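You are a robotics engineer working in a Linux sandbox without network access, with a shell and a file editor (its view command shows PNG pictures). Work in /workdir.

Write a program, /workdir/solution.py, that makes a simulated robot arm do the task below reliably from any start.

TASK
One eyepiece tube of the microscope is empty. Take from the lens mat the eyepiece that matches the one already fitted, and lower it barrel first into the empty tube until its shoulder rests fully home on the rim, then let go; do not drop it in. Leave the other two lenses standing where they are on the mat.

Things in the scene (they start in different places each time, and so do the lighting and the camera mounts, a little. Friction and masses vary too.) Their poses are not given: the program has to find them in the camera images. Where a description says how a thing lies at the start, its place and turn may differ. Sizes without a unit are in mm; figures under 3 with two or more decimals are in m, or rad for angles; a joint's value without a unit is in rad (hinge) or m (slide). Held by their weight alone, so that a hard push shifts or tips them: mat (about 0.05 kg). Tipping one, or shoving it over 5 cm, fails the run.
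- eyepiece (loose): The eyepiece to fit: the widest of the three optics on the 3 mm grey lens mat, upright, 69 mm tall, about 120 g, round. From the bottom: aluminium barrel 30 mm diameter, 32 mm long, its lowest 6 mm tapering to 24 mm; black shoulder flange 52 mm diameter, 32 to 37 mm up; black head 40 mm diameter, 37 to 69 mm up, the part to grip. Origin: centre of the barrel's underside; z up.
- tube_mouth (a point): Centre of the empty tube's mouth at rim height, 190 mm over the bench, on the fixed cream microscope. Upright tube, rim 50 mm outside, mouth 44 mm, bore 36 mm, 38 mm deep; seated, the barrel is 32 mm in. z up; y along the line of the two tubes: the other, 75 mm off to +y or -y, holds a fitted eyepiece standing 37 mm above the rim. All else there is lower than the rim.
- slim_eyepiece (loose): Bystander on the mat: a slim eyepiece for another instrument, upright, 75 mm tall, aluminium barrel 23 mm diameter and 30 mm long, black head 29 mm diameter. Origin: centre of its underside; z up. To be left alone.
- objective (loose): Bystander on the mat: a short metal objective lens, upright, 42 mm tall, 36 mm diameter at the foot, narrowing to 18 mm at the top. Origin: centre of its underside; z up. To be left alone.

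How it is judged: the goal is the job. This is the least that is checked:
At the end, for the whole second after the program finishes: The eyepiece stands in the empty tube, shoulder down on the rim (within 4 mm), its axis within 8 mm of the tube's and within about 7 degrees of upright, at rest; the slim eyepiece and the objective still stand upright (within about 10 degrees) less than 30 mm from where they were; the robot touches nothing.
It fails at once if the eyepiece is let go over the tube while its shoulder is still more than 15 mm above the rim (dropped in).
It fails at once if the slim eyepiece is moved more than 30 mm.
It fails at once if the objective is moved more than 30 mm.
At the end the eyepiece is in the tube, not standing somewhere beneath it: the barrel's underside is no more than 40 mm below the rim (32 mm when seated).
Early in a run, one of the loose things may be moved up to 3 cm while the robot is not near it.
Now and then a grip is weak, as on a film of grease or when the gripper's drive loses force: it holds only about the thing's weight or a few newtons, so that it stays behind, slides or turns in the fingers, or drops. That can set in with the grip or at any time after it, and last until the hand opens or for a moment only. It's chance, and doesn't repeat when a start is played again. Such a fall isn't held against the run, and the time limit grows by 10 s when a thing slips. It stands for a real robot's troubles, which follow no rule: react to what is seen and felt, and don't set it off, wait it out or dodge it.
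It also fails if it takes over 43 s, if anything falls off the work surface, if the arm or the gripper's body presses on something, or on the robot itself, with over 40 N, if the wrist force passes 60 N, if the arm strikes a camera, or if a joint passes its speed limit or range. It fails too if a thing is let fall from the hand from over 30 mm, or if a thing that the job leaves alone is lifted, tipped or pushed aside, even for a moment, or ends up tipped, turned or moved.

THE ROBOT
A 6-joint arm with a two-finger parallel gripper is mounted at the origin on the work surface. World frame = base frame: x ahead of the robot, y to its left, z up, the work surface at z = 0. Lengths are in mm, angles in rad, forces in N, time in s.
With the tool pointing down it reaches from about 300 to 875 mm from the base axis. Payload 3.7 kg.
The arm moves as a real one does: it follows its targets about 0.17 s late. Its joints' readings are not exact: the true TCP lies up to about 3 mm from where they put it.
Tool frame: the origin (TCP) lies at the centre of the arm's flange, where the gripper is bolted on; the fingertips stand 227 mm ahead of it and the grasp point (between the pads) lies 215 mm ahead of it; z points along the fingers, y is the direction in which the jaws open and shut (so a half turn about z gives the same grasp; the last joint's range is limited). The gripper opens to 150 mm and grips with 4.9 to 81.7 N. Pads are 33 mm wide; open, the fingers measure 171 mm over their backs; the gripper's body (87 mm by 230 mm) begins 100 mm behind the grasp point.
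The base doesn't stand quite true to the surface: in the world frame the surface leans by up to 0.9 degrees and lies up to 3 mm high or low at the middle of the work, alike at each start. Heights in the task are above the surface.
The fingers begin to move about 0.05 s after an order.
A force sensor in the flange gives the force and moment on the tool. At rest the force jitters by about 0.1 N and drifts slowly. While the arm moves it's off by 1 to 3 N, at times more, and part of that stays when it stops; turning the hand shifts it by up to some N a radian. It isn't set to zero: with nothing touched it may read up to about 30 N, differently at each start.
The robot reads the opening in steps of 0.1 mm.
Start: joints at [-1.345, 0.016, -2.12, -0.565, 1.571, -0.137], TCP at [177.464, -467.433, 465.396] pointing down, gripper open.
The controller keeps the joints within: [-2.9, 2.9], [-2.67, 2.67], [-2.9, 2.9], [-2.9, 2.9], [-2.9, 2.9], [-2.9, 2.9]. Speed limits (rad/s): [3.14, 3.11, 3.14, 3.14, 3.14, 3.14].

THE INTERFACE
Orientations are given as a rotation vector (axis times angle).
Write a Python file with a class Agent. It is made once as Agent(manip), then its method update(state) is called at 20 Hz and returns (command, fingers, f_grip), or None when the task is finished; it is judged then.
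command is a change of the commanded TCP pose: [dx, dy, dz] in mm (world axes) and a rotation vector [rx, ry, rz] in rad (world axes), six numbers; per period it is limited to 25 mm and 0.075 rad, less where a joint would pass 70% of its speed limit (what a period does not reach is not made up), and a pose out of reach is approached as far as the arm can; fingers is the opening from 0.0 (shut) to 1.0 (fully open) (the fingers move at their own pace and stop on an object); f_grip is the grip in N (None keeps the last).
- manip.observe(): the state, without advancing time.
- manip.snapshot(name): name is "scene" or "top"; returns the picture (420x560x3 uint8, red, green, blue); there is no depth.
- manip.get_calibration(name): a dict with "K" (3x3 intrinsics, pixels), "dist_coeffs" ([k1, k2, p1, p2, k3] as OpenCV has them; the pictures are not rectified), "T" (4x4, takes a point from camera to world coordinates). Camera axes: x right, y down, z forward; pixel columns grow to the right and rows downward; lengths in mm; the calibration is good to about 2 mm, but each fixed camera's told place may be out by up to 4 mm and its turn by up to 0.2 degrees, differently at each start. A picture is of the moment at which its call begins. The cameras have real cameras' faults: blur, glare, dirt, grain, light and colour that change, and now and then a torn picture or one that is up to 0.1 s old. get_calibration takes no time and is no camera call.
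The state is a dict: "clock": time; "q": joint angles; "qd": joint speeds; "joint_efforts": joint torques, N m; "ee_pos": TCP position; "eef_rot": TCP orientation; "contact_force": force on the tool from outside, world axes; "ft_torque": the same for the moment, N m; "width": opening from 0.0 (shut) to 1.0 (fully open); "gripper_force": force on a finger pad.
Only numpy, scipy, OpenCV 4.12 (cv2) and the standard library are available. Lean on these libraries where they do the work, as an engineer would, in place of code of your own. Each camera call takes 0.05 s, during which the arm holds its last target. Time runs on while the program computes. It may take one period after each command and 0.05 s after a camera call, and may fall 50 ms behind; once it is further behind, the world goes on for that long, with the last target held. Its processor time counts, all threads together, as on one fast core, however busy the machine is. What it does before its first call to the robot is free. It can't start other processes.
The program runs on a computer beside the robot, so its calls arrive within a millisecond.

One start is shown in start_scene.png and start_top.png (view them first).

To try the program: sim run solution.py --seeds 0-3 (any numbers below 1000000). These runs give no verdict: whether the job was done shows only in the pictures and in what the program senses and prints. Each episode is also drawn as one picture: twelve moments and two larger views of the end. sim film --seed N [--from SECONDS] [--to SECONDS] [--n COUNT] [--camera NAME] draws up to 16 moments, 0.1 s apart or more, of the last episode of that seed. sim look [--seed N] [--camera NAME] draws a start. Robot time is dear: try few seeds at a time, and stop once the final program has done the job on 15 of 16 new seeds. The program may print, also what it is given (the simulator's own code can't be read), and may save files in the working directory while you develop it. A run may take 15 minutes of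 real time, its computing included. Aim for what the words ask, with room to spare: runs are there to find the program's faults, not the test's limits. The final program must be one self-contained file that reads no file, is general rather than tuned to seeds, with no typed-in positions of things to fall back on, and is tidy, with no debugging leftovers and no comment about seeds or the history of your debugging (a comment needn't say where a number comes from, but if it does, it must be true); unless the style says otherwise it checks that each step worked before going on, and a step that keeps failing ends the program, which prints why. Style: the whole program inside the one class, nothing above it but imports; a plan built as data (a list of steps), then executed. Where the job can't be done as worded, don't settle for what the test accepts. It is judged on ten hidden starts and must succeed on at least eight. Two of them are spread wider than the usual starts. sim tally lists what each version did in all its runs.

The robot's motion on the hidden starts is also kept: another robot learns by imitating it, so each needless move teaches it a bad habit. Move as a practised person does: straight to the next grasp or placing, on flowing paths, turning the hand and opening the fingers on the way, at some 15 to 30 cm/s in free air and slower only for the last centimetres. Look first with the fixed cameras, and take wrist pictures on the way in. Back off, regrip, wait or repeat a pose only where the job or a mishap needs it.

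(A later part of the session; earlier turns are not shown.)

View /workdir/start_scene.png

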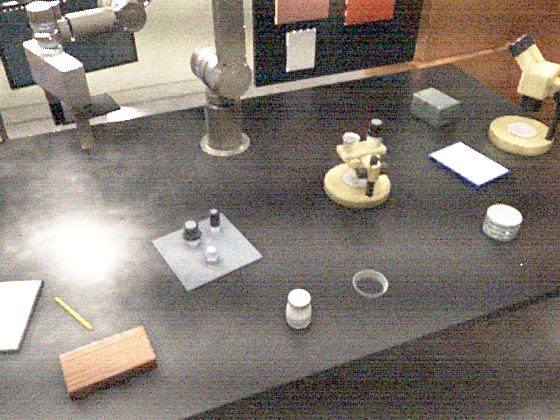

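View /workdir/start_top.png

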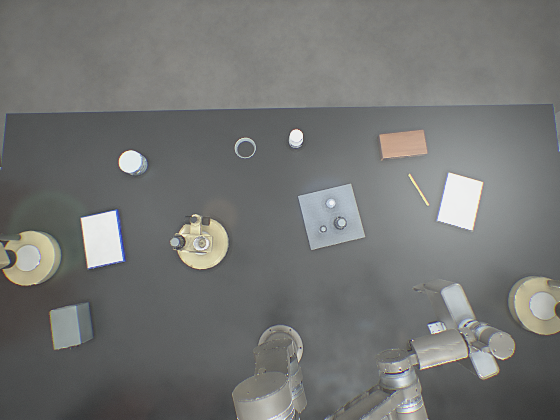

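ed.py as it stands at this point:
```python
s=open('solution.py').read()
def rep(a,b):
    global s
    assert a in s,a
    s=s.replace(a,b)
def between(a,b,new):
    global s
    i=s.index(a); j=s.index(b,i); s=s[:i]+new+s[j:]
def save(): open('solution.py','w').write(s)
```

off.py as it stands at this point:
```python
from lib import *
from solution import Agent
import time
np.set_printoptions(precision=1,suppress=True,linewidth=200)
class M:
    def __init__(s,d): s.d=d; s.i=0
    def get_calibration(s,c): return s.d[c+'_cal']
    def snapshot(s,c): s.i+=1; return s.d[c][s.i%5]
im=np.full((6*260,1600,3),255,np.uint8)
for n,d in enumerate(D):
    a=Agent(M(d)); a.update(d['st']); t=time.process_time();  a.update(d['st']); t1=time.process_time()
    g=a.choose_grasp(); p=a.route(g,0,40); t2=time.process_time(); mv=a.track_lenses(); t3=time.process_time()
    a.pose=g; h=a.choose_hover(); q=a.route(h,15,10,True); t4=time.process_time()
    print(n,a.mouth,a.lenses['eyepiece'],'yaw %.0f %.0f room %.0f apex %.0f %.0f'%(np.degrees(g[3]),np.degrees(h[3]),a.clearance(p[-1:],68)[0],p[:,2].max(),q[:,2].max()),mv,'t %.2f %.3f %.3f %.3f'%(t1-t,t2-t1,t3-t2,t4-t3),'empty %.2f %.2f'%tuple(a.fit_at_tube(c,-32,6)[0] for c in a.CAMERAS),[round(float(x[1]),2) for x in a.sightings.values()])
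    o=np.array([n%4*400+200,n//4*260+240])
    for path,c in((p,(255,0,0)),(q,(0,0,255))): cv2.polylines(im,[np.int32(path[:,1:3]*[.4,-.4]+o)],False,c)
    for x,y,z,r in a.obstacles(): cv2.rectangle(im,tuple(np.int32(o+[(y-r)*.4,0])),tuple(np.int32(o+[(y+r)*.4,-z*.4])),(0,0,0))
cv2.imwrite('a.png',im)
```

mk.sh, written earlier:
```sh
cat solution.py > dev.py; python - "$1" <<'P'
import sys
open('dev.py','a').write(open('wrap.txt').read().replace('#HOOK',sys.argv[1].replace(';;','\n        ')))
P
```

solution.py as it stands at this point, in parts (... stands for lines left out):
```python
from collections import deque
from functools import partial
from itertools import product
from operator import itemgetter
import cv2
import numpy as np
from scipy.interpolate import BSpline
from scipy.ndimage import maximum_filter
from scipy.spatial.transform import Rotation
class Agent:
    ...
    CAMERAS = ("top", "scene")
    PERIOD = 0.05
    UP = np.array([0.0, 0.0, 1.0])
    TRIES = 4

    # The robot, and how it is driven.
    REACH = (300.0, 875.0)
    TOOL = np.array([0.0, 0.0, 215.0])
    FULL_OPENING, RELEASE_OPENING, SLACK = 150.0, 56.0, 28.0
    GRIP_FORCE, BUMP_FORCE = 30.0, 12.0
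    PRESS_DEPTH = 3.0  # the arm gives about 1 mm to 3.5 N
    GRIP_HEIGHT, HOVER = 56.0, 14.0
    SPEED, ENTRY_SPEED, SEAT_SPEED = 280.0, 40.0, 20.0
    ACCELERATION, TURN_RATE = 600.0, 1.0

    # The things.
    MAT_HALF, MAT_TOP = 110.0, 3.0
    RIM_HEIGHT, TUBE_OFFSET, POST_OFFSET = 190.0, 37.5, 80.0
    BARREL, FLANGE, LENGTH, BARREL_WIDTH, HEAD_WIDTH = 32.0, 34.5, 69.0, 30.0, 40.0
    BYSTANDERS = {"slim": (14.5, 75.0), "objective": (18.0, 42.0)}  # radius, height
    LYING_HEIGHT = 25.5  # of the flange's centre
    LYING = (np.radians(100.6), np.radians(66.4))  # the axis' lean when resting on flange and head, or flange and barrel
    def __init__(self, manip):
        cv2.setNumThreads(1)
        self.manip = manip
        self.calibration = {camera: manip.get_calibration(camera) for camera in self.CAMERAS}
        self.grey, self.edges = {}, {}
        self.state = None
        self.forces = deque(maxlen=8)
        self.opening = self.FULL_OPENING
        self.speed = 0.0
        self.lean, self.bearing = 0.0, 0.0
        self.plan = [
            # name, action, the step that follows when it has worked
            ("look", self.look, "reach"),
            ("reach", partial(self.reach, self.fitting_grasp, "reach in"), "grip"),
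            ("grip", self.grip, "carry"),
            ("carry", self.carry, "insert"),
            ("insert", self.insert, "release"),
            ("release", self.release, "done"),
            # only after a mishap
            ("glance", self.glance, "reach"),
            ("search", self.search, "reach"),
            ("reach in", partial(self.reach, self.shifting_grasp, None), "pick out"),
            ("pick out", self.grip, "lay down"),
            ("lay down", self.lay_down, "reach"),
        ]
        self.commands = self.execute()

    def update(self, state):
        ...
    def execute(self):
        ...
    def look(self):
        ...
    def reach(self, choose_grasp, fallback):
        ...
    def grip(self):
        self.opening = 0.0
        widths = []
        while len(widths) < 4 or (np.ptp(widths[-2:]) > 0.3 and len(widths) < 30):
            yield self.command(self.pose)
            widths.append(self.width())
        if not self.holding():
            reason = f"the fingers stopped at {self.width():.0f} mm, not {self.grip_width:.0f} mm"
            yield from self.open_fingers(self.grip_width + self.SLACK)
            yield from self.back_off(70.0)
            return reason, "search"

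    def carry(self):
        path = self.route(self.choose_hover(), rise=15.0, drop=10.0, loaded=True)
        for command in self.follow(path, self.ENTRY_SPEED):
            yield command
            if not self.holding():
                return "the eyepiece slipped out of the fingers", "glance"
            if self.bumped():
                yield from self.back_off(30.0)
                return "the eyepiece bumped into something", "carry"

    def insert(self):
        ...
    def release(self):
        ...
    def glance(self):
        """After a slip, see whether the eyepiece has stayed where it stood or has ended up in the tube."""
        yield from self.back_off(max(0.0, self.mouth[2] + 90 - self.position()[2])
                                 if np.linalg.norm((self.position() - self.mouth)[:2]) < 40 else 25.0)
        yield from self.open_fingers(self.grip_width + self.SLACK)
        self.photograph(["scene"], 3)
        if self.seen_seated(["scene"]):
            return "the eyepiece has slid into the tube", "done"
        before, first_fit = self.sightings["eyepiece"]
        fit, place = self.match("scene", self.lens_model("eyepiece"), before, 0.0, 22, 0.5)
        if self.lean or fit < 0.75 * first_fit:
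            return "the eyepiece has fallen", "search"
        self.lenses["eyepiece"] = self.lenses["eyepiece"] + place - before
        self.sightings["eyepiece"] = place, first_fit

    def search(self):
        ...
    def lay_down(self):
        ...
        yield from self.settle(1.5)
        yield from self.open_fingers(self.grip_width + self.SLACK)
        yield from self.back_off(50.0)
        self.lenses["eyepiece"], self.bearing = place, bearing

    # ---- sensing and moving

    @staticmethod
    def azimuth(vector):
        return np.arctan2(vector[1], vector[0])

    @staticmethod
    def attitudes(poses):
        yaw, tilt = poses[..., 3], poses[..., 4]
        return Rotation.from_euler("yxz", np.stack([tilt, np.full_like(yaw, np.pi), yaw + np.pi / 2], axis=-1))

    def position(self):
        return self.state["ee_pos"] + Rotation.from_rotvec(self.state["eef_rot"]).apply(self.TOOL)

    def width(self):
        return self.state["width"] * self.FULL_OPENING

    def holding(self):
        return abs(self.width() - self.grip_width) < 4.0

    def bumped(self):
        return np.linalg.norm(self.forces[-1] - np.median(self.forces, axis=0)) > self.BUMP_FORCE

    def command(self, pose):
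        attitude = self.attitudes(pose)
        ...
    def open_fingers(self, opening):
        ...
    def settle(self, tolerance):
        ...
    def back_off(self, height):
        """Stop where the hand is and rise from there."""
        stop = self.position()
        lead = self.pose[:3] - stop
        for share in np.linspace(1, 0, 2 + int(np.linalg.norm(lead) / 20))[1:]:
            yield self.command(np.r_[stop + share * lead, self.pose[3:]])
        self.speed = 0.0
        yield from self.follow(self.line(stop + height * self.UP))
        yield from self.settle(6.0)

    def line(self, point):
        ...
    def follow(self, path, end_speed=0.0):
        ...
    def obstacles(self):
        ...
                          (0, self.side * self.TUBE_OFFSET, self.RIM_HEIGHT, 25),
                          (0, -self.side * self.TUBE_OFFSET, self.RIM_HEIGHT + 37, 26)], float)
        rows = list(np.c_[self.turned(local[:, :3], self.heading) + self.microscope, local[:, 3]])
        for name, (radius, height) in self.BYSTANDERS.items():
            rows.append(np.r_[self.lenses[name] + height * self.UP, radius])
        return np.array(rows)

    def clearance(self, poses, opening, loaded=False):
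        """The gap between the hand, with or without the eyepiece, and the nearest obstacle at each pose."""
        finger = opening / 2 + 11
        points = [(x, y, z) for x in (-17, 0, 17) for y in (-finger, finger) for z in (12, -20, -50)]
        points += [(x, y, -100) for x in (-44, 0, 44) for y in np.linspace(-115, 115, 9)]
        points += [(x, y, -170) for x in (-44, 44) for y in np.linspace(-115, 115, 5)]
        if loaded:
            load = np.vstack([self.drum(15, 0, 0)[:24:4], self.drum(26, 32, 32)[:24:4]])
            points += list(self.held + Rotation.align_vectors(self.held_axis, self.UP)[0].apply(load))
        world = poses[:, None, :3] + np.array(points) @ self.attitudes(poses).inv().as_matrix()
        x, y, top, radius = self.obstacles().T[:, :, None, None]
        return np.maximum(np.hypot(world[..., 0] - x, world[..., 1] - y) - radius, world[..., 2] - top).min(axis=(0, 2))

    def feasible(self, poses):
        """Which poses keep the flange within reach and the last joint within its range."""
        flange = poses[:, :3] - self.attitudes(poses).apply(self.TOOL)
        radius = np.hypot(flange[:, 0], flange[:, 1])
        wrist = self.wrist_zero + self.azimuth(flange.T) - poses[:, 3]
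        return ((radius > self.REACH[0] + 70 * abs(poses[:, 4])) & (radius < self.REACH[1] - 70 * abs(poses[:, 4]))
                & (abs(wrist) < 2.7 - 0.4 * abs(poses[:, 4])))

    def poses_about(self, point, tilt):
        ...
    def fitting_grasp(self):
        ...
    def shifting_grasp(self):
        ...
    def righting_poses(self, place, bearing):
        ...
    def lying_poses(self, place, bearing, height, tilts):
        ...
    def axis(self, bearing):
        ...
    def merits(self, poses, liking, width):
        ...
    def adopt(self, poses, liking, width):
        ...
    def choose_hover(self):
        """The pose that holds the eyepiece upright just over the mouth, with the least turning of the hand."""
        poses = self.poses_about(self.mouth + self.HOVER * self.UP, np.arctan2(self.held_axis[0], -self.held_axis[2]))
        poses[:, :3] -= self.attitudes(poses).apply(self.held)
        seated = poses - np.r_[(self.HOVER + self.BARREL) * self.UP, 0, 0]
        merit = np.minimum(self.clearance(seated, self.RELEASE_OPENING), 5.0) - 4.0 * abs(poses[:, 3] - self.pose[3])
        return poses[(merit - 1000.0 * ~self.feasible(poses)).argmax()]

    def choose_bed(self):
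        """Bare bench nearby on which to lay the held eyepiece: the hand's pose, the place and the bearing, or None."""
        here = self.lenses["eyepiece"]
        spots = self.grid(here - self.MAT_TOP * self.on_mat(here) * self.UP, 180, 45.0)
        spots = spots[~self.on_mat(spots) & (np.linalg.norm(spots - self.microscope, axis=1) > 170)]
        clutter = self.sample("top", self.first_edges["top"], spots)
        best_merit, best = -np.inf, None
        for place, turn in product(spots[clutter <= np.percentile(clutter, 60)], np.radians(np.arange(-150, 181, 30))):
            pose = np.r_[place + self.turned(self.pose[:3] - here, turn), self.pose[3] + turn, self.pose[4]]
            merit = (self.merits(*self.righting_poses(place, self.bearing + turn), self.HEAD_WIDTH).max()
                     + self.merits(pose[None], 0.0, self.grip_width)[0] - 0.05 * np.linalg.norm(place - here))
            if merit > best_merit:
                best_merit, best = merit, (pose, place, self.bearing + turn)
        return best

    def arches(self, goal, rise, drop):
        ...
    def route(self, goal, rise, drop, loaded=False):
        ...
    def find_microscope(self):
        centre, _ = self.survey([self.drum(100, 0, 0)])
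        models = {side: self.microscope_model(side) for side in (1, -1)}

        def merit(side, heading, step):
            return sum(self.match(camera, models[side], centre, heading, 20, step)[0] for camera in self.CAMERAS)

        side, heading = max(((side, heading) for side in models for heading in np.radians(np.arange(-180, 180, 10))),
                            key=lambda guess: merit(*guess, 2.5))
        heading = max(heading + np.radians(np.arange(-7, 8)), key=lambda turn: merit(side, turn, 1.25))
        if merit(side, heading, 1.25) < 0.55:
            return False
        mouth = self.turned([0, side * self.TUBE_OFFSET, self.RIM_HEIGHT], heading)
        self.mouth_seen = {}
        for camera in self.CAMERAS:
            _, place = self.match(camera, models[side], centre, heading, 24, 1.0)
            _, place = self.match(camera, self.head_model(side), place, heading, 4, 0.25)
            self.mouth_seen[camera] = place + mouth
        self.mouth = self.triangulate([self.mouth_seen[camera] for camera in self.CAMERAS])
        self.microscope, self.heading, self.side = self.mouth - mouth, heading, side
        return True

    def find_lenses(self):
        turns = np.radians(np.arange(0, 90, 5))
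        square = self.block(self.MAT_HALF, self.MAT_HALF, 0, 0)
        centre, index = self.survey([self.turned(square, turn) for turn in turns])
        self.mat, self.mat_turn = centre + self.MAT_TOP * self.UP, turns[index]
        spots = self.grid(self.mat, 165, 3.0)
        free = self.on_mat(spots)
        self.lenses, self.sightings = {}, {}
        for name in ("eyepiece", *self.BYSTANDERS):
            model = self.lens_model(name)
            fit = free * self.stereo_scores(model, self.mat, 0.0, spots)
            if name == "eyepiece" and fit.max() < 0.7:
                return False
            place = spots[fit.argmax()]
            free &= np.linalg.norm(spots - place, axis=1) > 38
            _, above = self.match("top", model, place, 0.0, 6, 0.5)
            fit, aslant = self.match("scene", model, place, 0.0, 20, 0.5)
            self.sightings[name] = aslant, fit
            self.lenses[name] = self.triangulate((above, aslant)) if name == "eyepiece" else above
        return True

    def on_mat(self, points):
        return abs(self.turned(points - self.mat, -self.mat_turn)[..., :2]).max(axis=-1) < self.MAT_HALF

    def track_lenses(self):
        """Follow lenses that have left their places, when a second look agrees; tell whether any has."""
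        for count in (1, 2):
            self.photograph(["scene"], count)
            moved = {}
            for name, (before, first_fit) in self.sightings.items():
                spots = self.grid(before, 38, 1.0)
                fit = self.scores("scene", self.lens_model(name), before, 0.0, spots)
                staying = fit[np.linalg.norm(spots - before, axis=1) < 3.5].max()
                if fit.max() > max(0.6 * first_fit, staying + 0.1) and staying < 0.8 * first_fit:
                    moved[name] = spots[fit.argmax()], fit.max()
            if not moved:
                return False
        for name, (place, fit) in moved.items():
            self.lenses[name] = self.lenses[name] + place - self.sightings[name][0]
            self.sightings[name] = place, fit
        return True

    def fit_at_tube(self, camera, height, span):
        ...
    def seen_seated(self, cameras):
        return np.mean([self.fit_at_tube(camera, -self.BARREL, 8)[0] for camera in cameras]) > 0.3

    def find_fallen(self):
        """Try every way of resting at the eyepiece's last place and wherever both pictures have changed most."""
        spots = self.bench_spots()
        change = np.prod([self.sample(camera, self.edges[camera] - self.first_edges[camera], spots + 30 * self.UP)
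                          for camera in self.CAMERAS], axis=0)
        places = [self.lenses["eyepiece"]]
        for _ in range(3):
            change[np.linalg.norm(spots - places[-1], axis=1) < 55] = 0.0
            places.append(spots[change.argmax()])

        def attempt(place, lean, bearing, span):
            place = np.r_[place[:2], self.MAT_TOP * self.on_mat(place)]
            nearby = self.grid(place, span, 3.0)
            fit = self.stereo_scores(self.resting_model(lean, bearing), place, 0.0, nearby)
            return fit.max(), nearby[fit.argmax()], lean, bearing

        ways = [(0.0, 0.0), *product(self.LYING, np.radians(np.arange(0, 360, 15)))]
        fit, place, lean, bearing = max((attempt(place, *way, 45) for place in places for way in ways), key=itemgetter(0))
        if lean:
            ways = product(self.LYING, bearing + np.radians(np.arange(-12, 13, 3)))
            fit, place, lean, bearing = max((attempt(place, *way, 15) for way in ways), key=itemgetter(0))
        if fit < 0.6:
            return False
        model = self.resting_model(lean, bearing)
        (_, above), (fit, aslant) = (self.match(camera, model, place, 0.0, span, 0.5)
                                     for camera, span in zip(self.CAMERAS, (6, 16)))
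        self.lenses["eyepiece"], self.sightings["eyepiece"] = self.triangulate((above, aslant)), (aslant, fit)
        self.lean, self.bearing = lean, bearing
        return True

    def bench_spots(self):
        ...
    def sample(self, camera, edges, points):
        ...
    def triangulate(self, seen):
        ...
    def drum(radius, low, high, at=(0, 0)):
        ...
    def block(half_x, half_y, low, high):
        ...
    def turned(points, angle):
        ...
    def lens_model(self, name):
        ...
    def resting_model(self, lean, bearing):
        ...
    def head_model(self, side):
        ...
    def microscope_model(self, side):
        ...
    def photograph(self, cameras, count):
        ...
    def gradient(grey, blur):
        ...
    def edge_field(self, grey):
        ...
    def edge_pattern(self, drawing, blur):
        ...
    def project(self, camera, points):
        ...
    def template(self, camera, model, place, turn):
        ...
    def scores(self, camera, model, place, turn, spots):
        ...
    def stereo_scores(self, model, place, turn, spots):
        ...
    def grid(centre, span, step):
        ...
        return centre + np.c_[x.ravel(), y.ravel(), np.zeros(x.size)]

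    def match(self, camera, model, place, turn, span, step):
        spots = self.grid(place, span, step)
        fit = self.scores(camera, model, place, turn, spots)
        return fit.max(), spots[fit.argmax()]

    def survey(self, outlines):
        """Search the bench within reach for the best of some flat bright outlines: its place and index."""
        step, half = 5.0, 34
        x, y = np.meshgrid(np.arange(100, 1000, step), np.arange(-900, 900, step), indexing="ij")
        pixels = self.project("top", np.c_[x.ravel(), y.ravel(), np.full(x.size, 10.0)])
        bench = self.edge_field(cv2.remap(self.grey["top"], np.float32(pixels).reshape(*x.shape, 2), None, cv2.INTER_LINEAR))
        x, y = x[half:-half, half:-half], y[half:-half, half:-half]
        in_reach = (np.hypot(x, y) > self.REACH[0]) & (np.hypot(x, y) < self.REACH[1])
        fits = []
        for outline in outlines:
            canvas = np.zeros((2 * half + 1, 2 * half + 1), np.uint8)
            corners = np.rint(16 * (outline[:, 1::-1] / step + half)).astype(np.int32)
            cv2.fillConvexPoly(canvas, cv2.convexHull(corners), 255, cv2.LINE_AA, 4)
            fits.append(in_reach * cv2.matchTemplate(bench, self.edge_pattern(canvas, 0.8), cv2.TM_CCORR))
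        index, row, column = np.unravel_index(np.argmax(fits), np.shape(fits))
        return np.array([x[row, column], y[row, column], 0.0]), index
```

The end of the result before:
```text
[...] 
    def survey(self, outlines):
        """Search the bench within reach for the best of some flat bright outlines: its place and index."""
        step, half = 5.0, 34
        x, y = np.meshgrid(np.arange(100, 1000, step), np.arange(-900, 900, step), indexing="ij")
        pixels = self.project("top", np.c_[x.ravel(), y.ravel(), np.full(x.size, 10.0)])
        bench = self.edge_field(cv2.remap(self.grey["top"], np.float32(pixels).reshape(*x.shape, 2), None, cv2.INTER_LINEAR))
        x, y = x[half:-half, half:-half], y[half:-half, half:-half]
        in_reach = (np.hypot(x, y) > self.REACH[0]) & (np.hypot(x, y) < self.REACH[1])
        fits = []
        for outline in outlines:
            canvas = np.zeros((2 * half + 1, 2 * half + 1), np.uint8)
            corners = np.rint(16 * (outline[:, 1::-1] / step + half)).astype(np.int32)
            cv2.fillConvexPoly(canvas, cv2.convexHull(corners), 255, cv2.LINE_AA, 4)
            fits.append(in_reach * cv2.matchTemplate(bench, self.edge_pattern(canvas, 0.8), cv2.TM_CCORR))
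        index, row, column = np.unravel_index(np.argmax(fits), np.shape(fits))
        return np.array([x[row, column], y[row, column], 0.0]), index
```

```bash
cd /workdir; cat > t8.py <<'E'
exec(open('t5.py').read().split("V={")[0])
import inspect,textwrap,solution
src=textwrap.dedent(inspect.getsource(Agent.survey)).replace("    index, row","    F=np.max(fits,0); i=np.unravel_index(F.argmax(),F.shape); G=F*(np.hypot(x-x[i],y-y[i])>80); j=np.unravel_index(G.argmax(),F.shape); print('%.2f/%.2f @%d,%d'%(F[i],G[j],x[j],y[j]),end=' | ')\n    index, row")
dbl='''
def dbl(f):
    z=f[...,0]+1j*f[...,1]; z=z*z/(abs(z)+1e-9); return np.dstack([z.real,z.imag]).astype('f4')
'''
for v in (src,src.replace("cv2.matchTemplate(bench, self.edge_pattern(canvas, 0.8)","cv2.matchTemplate(dbl(bench), dbl(self.edge_pattern(canvas, 0.8))")):
    exec(dbl+v.replace("np.arange(100, 1000","np.arange(30, 1000"),solution.__dict__); Agent.survey=solution.survey
    for a in A: a.find_microscope(); a.find_lenses(); print()
    print()
for f in sorted(glob.glob('runs/*')):
    r=pickle.load(open(f,'rb')); P=[p for p in r['pics'] if p[2]=='scene']
    class MM:
        def get_calibration(s,c): return r['cal'][c]
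        def snapshot(s,c): return s.q.pop(0)
    m=MM(); m.q=[p[3] for p in r['pics'][:8]]
    if r['pics'][1][2]!='scene': continue
    a=Agent(m); a.update(r['log'][0][1]); a.update(r['log'][0][1]); o=f
    for sel in ([p for p in P if p[1]=='reach' and p[0]<6][-1:],P[-3:]):
        m.q=[p[3] for p in sel]; a.photograph(['scene'],len(sel)); o+=' t%.1f'%sel[0][0]
        for k,(b,ff) in a.sightings.items():
            if k=='eyepiece' and sel[0][1]!='reach': continue
            g,p=a.match('scene',a.lens_model(k),b,0,38,1); o+=' %s %.0f(%.2f/%.2f)'%(k[:3],np.linalg.norm(p-b),g,ff)
    print(o)
E
python t8.py
```

```text
0.62/0.37 @420,725 | 0.54/0.25 @550,-670 | 
0.56/0.30 @555,-675 | 0.49/0.28 @445,680 | 
0.68/0.39 @415,725 | 0.56/0.28 @665,-185 | 
0.64/0.35 @420,725 | 0.47/0.26 @445,670 | 
0.59/0.36 @415,725 | 0.53/0.26 @410,660 | 
0.63/0.35 @415,725 | 0.53/0.25 @440,665 | 
0.60/0.35 @415,725 | 0.51/0.28 @415,665 | 
0.63/0.34 @415,725 | 0.53/0.27 @440,675 | 
0.51/0.33 @410,725 | 0.47/0.23 @410,665 | 
0.52/0.27 @420,725 | 0.50/0.22 @550,-670 | 
0.57/0.33 @415,725 | 0.53/0.25 @415,665 | 
0.62/0.37 @415,725 | 0.55/0.28 @335,725 | 
0.57/0.29 @415,725 | 0.48/0.26 @390,-405 | 
0.62/0.36 @420,725 | 0.49/0.26 @450,-340 | 
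0.61/0.39 @420,725 | 0.48/0.29 @540,-675 | 
0.65/0.35 @410,725 | 0.48/0.23 @545,-670 | 
0.64/0.49 @420,725 | 0.63/0.39 @445,680 | 
0.60/0.35 @420,725 | 0.52/0.25 @715,150 | 
0.60/0.40 @415,725 | 0.51/0.26 @610,-220 | 
0.62/0.37 @425,685 | 0.49/0.31 @415,665 | 
0.58/0.35 @425,685 | 0.56/0.26 @540,-200 | 
0.61/0.38 @420,725 | 0.51/0.25 @415,665 | 
0.64/0.40 @410,725 | 0.58/0.28 @410,660 | 
0.63/0.36 @410,725 | 0.50/0.27 @540,-665 | 

0.51/0.26 @430,685 | 0.56/0.35 @440,670 | 
0.54/0.30 @550,-680 | 0.56/0.33 @550,-665 | 
0.60/0.31 @420,710 | 0.59/0.35 @435,665 | 
0.62/0.29 @430,690 | 0.51/0.38 @425,670 | 
0.54/0.30 @410,725 | 0.59/0.38 @430,665 | 
0.60/0.30 @415,725 | 0.63/0.38 @420,665 | 
0.60/0.28 @420,710 | 0.50/0.36 @435,670 | 
0.60/0.28 @425,690 | 0.61/0.35 @430,675 | 
0.43/0.27 @350,-115 | 0.52/0.33 @425,670 | 
0.51/0.26 @565,-180 | 0.54/0.29 @560,-670 | 
0.50/0.27 @415,725 | 0.62/0.36 @430,670 | 
0.54/0.30 @510,-320 | 0.58/0.33 @430,665 | 
0.55/0.28 @420,710 | 0.54/0.38 @430,670 | 
0.59/0.29 @420,720 | 0.53/0.38 @420,670 | 
0.60/0.29 @420,725 | 0.55/0.38 @435,665 | 
0.59/0.28 @420,690 | 0.55/0.39 @425,675 | 
0.62/0.34 @430,690 | 0.67/0.34 @560,-670 | 
0.63/0.30 @425,685 | 0.59/0.36 @435,670 | 
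0.55/0.28 @415,725 | 0.59/0.36 @430,665 | 
0.58/0.28 @425,685 | 0.55/0.35 @430,670 | 
0.51/0.28 @430,685 | 0.57/0.35 @435,670 | 
0.58/0.30 @425,685 | 0.60/0.39 @435,670 | 
0.61/0.30 @410,725 | 0.57/0.37 @430,665 | 
0.59/0.30 @420,690 | 0.57/0.39 @425,675 | 

0.54/0.30 @410,725 | 0.59/0.37 @430,665 | runs/3586205.pkl t3.0 eye 1(0.63/0.66) sli 1(0.60/0.58) obj 1(0.63/0.63) t8.8 sli 2(0.62/0.58) obj 1(0.62/0.63)
0.60/0.30 @415,725 | 0.63/0.37 @420,665 | runs/3619048.pkl t4.1 eye 2(0.60/0.62) sli 1(0.72/0.71) obj 1(0.67/0.63) t11.5 sli 1(0.71/0.71) obj 1(0.66/0.63)
0.60/0.28 @425,690 | 0.61/0.35 @425,670 | runs/3665427.pkl t3.8 eye 1(0.63/0.65) sli 1(0.52/0.54) obj 1(0.54/0.53) t7.3 sli 1(0.54/0.54) obj 1(0.53/0.53)
0.47/0.32 @350,-115 | 0.56/0.34 @425,670 | runs/3682561.pkl t3.9 eye 1(0.70/0.68) sli 1(0.54/0.54) obj 1(0.56/0.52) t11.5 sli 1(0.54/0.54) obj 2(0.60/0.52)
0.53/0.26 @565,-180 | 0.54/0.29 @555,-670 | runs/3693216.pkl t2.7 eye 1(0.67/0.65) sli 2(0.59/0.60) obj 1(0.53/0.58) t9.5 sli 1(0.56/0.60) obj 1(0.57/0.58)
0.50/0.27 @415,725 | 0.62/0.36 @430,670 | runs/3702121.pkl t3.3 eye 1(0.48/0.56) sli 0(0.44/0.48) obj 1(0.45/0.51) t13.1 sli 1(0.47/0.48) obj 1(0.53/0.51)
0.52/0.28 @420,725 | 0.56/0.34 @435,670 | runs/3709379.pkl t3.8 eye 0(0.65/0.61) sli 1(0.52/0.54) obj 1(0.69/0.68) t10.3 sli 2(0.53/0.54) obj 1(0.68/0.68)
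0.54/0.30 @510,-320 | 0.58/0.34 @430,665 | runs/3726070.pkl t2.9 eye 0(0.41/0.41) sli 1(0.39/0.40) obj 1(0.47/0.47) t23.2 sli 1(0.39/0.40) obj 1(0.53/0.47)
0.59/0.29 @420,720 | 0.53/0.38 @420,670 | runs/3808956.pkl t2.9 eye 1(0.44/0.45) sli 1(0.55/0.55) obj 1(0.56/0.55) t10.2 sli 1(0.55/0.55) obj 2(0.57/0.55)
0.60/0.31 @420,710 | 0.58/0.36 @435,665 | runs/3841966.pkl t2.8 eye 1(0.46/0.44) sli 1(0.58/0.55) obj 1(0.64/0.58) t10.1 sli 1(0.52/0.55) obj 1(0.58/0.58)
0.59/0.29 @415,720 | 0.56/0.38 @425,675 | runs/3916919.pkl t2.5 eye 1(0.46/0.53) sli 1(0.44/0.51) obj 1(0.49/0.56) t19.6 sli 0(0.52/0.51) obj 1(0.53/0.56)
0.63/0.30 @425,685 | 0.59/0.37 @435,670 | runs/3922472.pkl t4.4 eye 2(0.54/0.59) sli 1(0.64/0.65) obj 1(0.54/0.59) t11.5 sli 1(0.64/0.65) obj 1(0.54/0.59)
0.52/0.28 @425,685 | 0.57/0.37 @430,670 | runs/3945343.pkl t3.2 eye 1(0.61/0.60) sli 1(0.61/0.60) obj 1(0.62/0.58) t27.8 sli 1(0.61/0.60) obj 1(0.65/0.58)
0.58/0.30 @425,685 | 0.61/0.38 @435,670 | runs/3968584.pkl t4.1 eye 1(0.59/0.53) sli 1(0.54/0.52) obj 1(0.63/0.60) t14.4 sli 1(0.50/0.52) obj 1(0.60/0.60)
0.61/0.29 @410,725 | 0.56/0.34 @430,665 | runs/3982605.pkl t4.3 eye 2(0.50/0.57) sli 1(0.40/0.52) obj 1(0.51/0.58) t10.7 sli 2(0.56/0.52) obj 2(0.54/0.58)
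0.59/0.30 @420,690 | 0.57/0.39 @425,675 | runs/3994261.pkl t4.1 eye 3(0.57/0.60) sli 1(0.48/0.46) obj 1(0.55/0.62) t14.4 sli 3(0.45/0.46) obj 1(0.52/0.62)
```

```bash
cd /workdir; python - <<'E'
import ed; from ed import *
between("    def clearance(","    def feasible(",'''    def hand_points(self, poses, opening, loaded=False):
        """Points over the fingers, the gripper's body and, if loaded, the eyepiece, for each pose."""
        finger = opening / 2 + 11
        points = [(x, y, z) for x in (-17, 0, 17) for y in (-finger, finger) for z in (12, -20, -50)]
        points += [(x, y, -100) for x in (-44, 0, 44) for y in np.linspace(-115, 115, 9)]
        points += [(x, y, -170) for x in (-44, 44) for y in np.linspace(-115, 115, 5)]
        if loaded:
            load = np.vstack([self.drum(15, 0, 0)[:24:4], self.drum(26, 32, 32)[:24:4]])
            points += list(self.held + Rotation.align_vectors(self.held_axis, self.UP)[0].apply(load))
        return poses[:, None, :3] + np.array(points) @ self.attitudes(poses).inv().as_matrix()

    def clearance(self, poses, opening, loaded=False):
        """The gap between the hand and the nearest obstacle at each pose."""
        hand = self.hand_points(poses, opening, loaded)
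        x, y, top, radius = self.obstacles().T[:, :, None, None]
        beside = np.hypot(hand[..., 0] - x, hand[..., 1] - y) - radius
        return np.maximum(beside, hand[..., 2] - top).min(axis=(0, 2))

''')
between("    def track_lenses(","        for name, (place, fit) in moved",'''    def hidden(self, place):
        """Whether the hand is in the way of the scene camera's view of a lens."""
        head = place + 50.0 * self.UP
        sight = self.calibration["scene"]["T"][:3, 3] - head
        hand = self.hand_points(np.r_[self.position(), self.pose[3:]][None], self.width())[0]
        return np.linalg.norm(np.cross(hand - head, sight), axis=1).min() < 25.0 * np.linalg.norm(sight)

    def track_lenses(self):
        """Follow lenses that have left their places, when a second look agrees; tell whether any has."""
        for count in (1, 2):
            self.photograph(["scene"], count)
            moved = {}
            for name, (before, first_fit) in self.sightings.items():
                if self.hidden(self.lenses[name]):
                    continue
                spots = self.grid(before, 38, 1.0)
                shift = np.linalg.norm(spots - before, axis=1)
                fit = (shift < 38) * self.scores("scene", self.lens_model(name), before, 0.0, spots)
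                staying = fit[shift < 3.0].max()
                if staying < 0.8 * first_fit and fit.max() > max(self.SEEN, 0.65 * first_fit, staying + 0.1):
                    moved[name] = spots[fit.argmax()], fit.max()
            if not moved:
                return False
''')
rep("    TRIES = 4\n","    TRIES = 4\n    SEEN = 0.3  # the least fit of a model to a picture that counts as a sighting\n")
rep("for camera in cameras]) > 0.3","for camera in cameras]) > self.SEEN")
rep("fit.max() < 0.7:","fit.max() < 2 * self.SEEN:")
rep("if fit < 0.6:","if fit < 2 * self.SEEN:")
rep("merit(side, heading, 1.25) < 0.55","merit(side, heading, 1.25) < 2 * self.SEEN")
rep('''self.triangulate((above, aslant)) if name == "eyepiece" else above''','''self.triangulate((above, aslant)) if name == "eyepiece" and fit > self.SEEN else above''')
rep("fit < 0.75 * first_fit:","fit < max(self.SEEN, 0.75 * first_fit):")
between("    def survey(","        x, y = x[half","""    @staticmethod
    def unsigned(edges):
        \"\"\"Edges with their angles doubled, so that it does not matter which side is the brighter.\"\"\"
        size, angle = cv2.cartToPolar(*cv2.split(edges))
        return cv2.merge(cv2.polarToCart(size, 2 * angle))

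    def survey(self, outlines):
        \"\"\"Search the bench within reach for the best of some flat outlines: its place and index.\"\"\"
        step, half = 5.0, 34
        x, y = np.meshgrid(np.arange(30, 1000, step), np.arange(-900, 900, step), indexing="ij")
        pixels = np.float32(self.project("top", np.c_[x.ravel(), y.ravel(), np.full(x.size, 10.0)]))
        overhead = cv2.remap(self.grey["top"], pixels.reshape(*x.shape, 2), None, cv2.INTER_LINEAR)
        bench = self.unsigned(self.edge_field(overhead))
""")
rep("            fits.append(in_reach * cv2.matchTemplate(bench, self.edge_pattern(canvas, 0.8), cv2.TM_CCORR))","            pattern = self.unsigned(self.edge_pattern(canvas, 0.8))\n            fits.append(in_reach * cv2.matchTemplate(bench, pattern, cv2.TM_CCORR))")
# hover rises after a bump
rep("GRIP_HEIGHT, HOVER = 56.0, 14.0","GRIP_HEIGHT = 56.0  # of the grasp point over the standing eyepiece's underside")
rep("self.HOVER","self.hover")
rep("        self.speed = 0.0\n        self.lean, self.bearing = 0.0, 0.0\n","        self.speed = 0.0\n        self.hover = 14.0  # the barrel's height over the mouth at which the insertion begins\n        self.lean, self.bearing = 0.0, 0.0  # the eyepiece's axis: its angle from upright, and where the head points\n")
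rep("                yield from self.back_off(30.0)\n","                self.hover += 15.0\n                yield from self.back_off(30.0)\n")
rep("        spots = spots[~self.on_mat(spots) & (np.linalg.norm(spots - self.microscope, axis=1) > 170)]\n","        spots = spots[~self.on_mat(spots) & (np.linalg.norm(spots - self.microscope, axis=1) > 170)\n                      & (np.linalg.norm(spots, axis=1) > self.REACH[0] + 120)]\n")
between("        yield from self.back_off(max(0.0, self.mouth","        yield from self.open_fingers(self.grip_width + self.SLACK)\n        self.photograph",'''        offset = self.position() - self.mouth
        yield from self.back_off(max(25.0, 90.0 - offset[2]) if np.linalg.norm(offset[:2]) < 40 else 25.0)
''')
save()
E
python off.py | cut -c1-150
cat > fault.txt <<'E'
    def look(s):
        r=yield from super().look()
        k=FAULT; a=s.key*1.0; u=np.array([np.cos(a),np.sin(a),0]); print('FAULT',k,u.round(2))
        if k==0:
            s.lenses['eyepiece']=s.lenses['eyepiece']+28*u; p,f=s.sightings['eyepiece']; s.sightings['eyepiece']=p+28*u,f
        if k==1: s.mouth=s.mouth+7*u
        if k==2: s.mouth=s.mouth+14*u
        if k==3: s.lenses['eyepiece']=s.lenses['eyepiece']+[0,0,15]
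        return r
E
for k in 0 1 2 3; do sh mk.sh ""; sed "s/k=FAULT/k=$k/" fault.txt >> dev.py; sim run dev.py --seeds $((30+2*k))-$((31+2*k)) | grep -v -E "drawn|printed|look 0| run$"; done
```

```text
seed 30: ran (13.82 s, 0.52 s of it while the program computed)
  peaks (forces smoothed over 0.04 s; joint_speed as a share of its limit): {'wrist_N': 9.38, 'joint_speed': 0.23}
    FAULT 0 [ 0.99 -0.14  0.  ]
    key 3751206 mouth [ 561.9 -290.8  187.4] {'eyepiece': [615.6, 353.8, 2.7], 'slim': [597.0, 266.5, 3.0], 'objective': [687.5, 318.5, 3.0]}
       moved 3.9667 {'eyepiece': [-29.0, 4.0, 0.0], 'slim': [0.0, 0.0, 0.0], 'objective': [0.0, 0.0, 0.0]}
      reach 0.05-5.62 [586.5 357.8  62.4] w 68.0
      grip 5.62-5.97 [587.  358.1  60.1] w 39.6
      carry 5.97-9.42 [ 561.7 -290.2  269.8] w 39.6
      insert 9.42-11.32 [ 563.5 -292.   206.7] w 39.6
       fit ('scene', -32.0, 8) 0.56 [ 3. -4.  0.]
      release 11.32-12.37 [ 562.8 -291.5  275.8] w 56.0
    The eyepiece is seated in the tube.
seed 31: ran (10.97 s, 0.47 s of it while the program computed)
  peaks (forces smoothed over 0.04 s; joint_speed as a share of its limit): {'wrist_N': 9.59, 'joint_speed': 0.19}
    FAULT 0 [-0.73  0.69  0.  ]
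    key 3710638 mouth [453.1 313.9 196. ] {'eyepiece': [420.8, -240.8, 3.5], 'slim': [575.0, -272.0, 3.0], 'objective': [503.5, -180.5, 3.0]}
       moved 1.925 {'eyepiece': [20.0, -20.0, 0.0], 'slim': [0.0, 0.0, 0.0], 'objective': [0.0, 0.0, 0.0]}
      reach 0.05-3.52 [ 441.  -260.9   62.5] w 68.0
      grip 3.52-3.88 [ 441.4 -261.3   60.7] w 39.6
      carry 3.88-6.97 [452.4 312.9 279.7] w 39.6
      insert 6.97-8.47 [454.8 314.6 223.2] w 39.6
       fit ('scene', -32.0, 8) 0.52 [-3.5 -2.5  0. ]
      release 8.47-9.53 [453.8 314.1 292.3] w 56.0
    The eyepiece is seated in the tube.
seed 32: ran (11.24 s, 0.54 s of it while the program computed)
  peaks (forces smoothed over 0.04 s; joint_speed as a share of its limit): {'wrist_N': 10.07, 'joint_speed': 0.19}
    FAULT 1 [0.31 0.95 0.  ]
    key 3857965 mouth [462.8 302.8 193.5] {'eyepiece': [608.5, -40.3, 4.2], 'slim': [530.0, -118.5, 3.0], 'objective': [575.5, -217.0, 3.0]}
      reach 0.05-4.34 [608.3 -39.4  63.4] w 68.0
      grip 4.34-4.69 [609.  -40.1  61.5] w 39.6
      carry 4.69-7.09 [462.8 301.2 273.9] w 39.6
      insert 7.09-8.74 [465.1 298.7 220.4] w 39.4
       fit ('scene', -32.0, 8) 0.65 [3.5 1.5 0. ]
      release 8.74-9.79 [464.5 298.2 289.7] w 56.0
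    The eyepiece is seated in the tube.
seed 33: ran (10.71 s, 0.56 s of it while the program computed)
  peaks (forces smoothed over 0.04 s; joint_speed as a share of its limit): {'wrist_N': 8.6, 'joint_speed': 0.25}
    FAULT 1 [-0.95  0.3   0.  ]
    key 3911581 mouth [653.6 164.6 192. ] {'eyepiece': [519.0, -68.7, 3.3], 'slim': [528.5, -183.5, 3.0], 'objective': [632.0, -142.5, 3.0]}
      reach 0.05-4.01 [518.7 -67.8  63.2] w 68.0
      grip 4.01-4.36 [519.6 -68.4  60.6] w 39.4
      carry 4.36-6.46 [652.5 163.  271.2] w 39.4
      insert 6.46-8.21 [661.4 163.1 220.3] w 39.4
       fit ('scene', -32.0, 8) 0.52 [2.5 0.5 0. ]
      release 8.21-9.26 [661.  162.8 289.7] w 56.0
    The eyepiece is seated in the tube.
seed 34: ran (14.34 s, 0.54 s of it while the program computed)
  peaks (forces smoothed over 0.04 s; joint_speed as a share of its limit): {'wrist_N': 16.73, 'joint_speed': 0.28}
    FAULT 2 [-0.85 -0.52  0.  ]
    key 3727007 mouth [ 464.9 -268.4  189.3] {'eyepiece': [484.0, 214.8, 5.5], 'slim': [433.5, 162.5, 3.0], 'objective': [352.5, 242.0, 3.0]}
      reach 0.05-4.84 [483.6 215.3  64.4] w 68.0
      grip 4.84-5.19 [484.5 215.5  62.8] w 39.4
      carry 5.19-8.09 [ 464.2 -267.8  271.8] w 39.4
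       fit ('scene', -32.0, 8) 0.06 [-8.  -5.5  0. ]
       fit ('scene', 0.0, 18) 0.55 [-7.5 -7.   0. ]
      insert 8.09-10.19 [ 472.6 -263.2  255.8] w 39.4
    At 'insert': the barrel stopped on the rim; going on with 'insert'.
      insert 10.19-11.84 [ 475.1 -263.4  211.3] w 39.4
       fit ('scene', -32.0, 8) 0.61 [ 0.  -3.5  0. ]
      release 11.84-12.89 [ 474.3 -262.8  280.3] w 56.0
    The eyepiece is seated in the tube.
seed 35: ran (12.46 s, 0.51 s of it while the program computed)
  peaks (forces smoothed over 0.04 s; joint_speed as a share of its limit): {'wrist_N': 15.38, 'joint_speed': 0.21}
    FAULT 2 [-0.45  0.89  0.  ]
    key 3872681 mouth [536.5 160.3 190. ] {'eyepiece': [527.3, -188.2, 1.3], 'slim': [416.0, -79.0, 3.0], 'objective': [444.5, -180.5, 3.0]}
      reach 0.05-3.71 [ 527.4 -187.5   60.5] w 68.0
      grip 3.71-4.06 [ 528.1 -188.1   58.6] w 39.4
      carry 4.06-6.36 [536.1 158.7 272.8] w 39.4
       fit ('scene', -32.0, 8) 0.08 [-8.  8.  0.]
       fit ('scene', 0.0, 18) 0.59 [-8.  10.5  0. ]
      insert 6.36-8.31 [543.6 153.2 262.5] w 39.4
    At 'insert': the barrel stopped on the rim; going on with 'insert'.
      insert 8.31-9.96 [547.5 148.3 217.9] w 39.4
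       fit ('scene', -32.0, 8) 0.67 [2.5 2.5 0. ]
      release 9.96-11.01 [546.8 148.  287.1] w 56.0
    The eyepiece is seated in the tube.
seed 36: ran (11.62 s, 0.47 s of it while the program computed)
  peaks (forces smoothed over 0.04 s; joint_speed as a share of its limit): {'wrist_N': 21.08, 'joint_speed': 0.28}
    FAULT 3 [0.83 0.56 0.  ]
    key 3892170 mouth [ 434.7 -259.3  188.8] {'eyepiece': [534.3, 75.5, 17.2], 'slim': [446.0, 164.5, 3.0], 'objective': [441.5, 58.0, 3.0]}
      reach 0.05-4.58 [534.1  76.2  75.8] w 68.0
      grip 4.58-4.92 [534.9  75.8  74.4] w 39.1
      carry 4.92-7.47 [ 434.  -259.   271.9] w 38.1
       fit ('scene', -32.0, 8) 0.6 [ 4.5 -1.   0. ]
       fit ('scene', 0.0, 18) 0.11 [-18.    3.5   0. ]
      insert 7.47-8.93 [ 436.7 -260.8  231.3] w 38.2
       fit ('scene', -32.0, 8) 0.69 [ 4.  -0.5  0. ]
      release 8.93-10.18 [ 434.7 -259.3  300.5] w 56.0
    The eyepiece is seated in the tube.
seed 37: ran (10.28 s, 0.48 s of it while the program computed)
  peaks (forces smoothed over 0.04 s; joint_speed as a share of its limit): {'wrist_N': 22.97, 'joint_speed': 0.2}
    FAULT 3 [-0.49 -0.87  0.  ]
    key 3681423 mouth [472.4  47.  189.2] {'eyepiece': [571.9, -242.1, 15.5], 'slim': [613.5, -154.5, 3.0], 'objective': [689.0, -220.5, 3.0]}
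      reach 0.05-3.68 [ 572.1 -241.6   74.9] w 68.0
      grip 3.68-4.03 [ 572.7 -242.1   72.8] w 39.0
      carry 4.03-6.18 [472.1  45.8 271.9] w 39.0
       fit ('scene', -32.0, 8) 0.43 [4.5 5.  0. ]
       fit ('scene', 0.0, 18) 0.05 [-18.   16.5   0. ]
      insert 6.18-7.58 [473.3  46.8 231.9] w 39.0
       fit ('scene', -32.0, 8) 0.52 [5.5 5.  0. ]
      release 7.58-8.83 [471.7  46.2 300.8] w 56.0
    The eyepiece is seated in the tube.
Traceback (most recent call last):
  File "/workdir/off.py", line 12, in <module>
    g=a.choose_grasp(); p=a.route(g,0,40); t2=time.process_time(); mv=a.track_lenses(); t3=time.process_time()
      ^^^^^^^^^^^^^^
AttributeError: 'Agent' object has no attribute 'choose_grasp'
```

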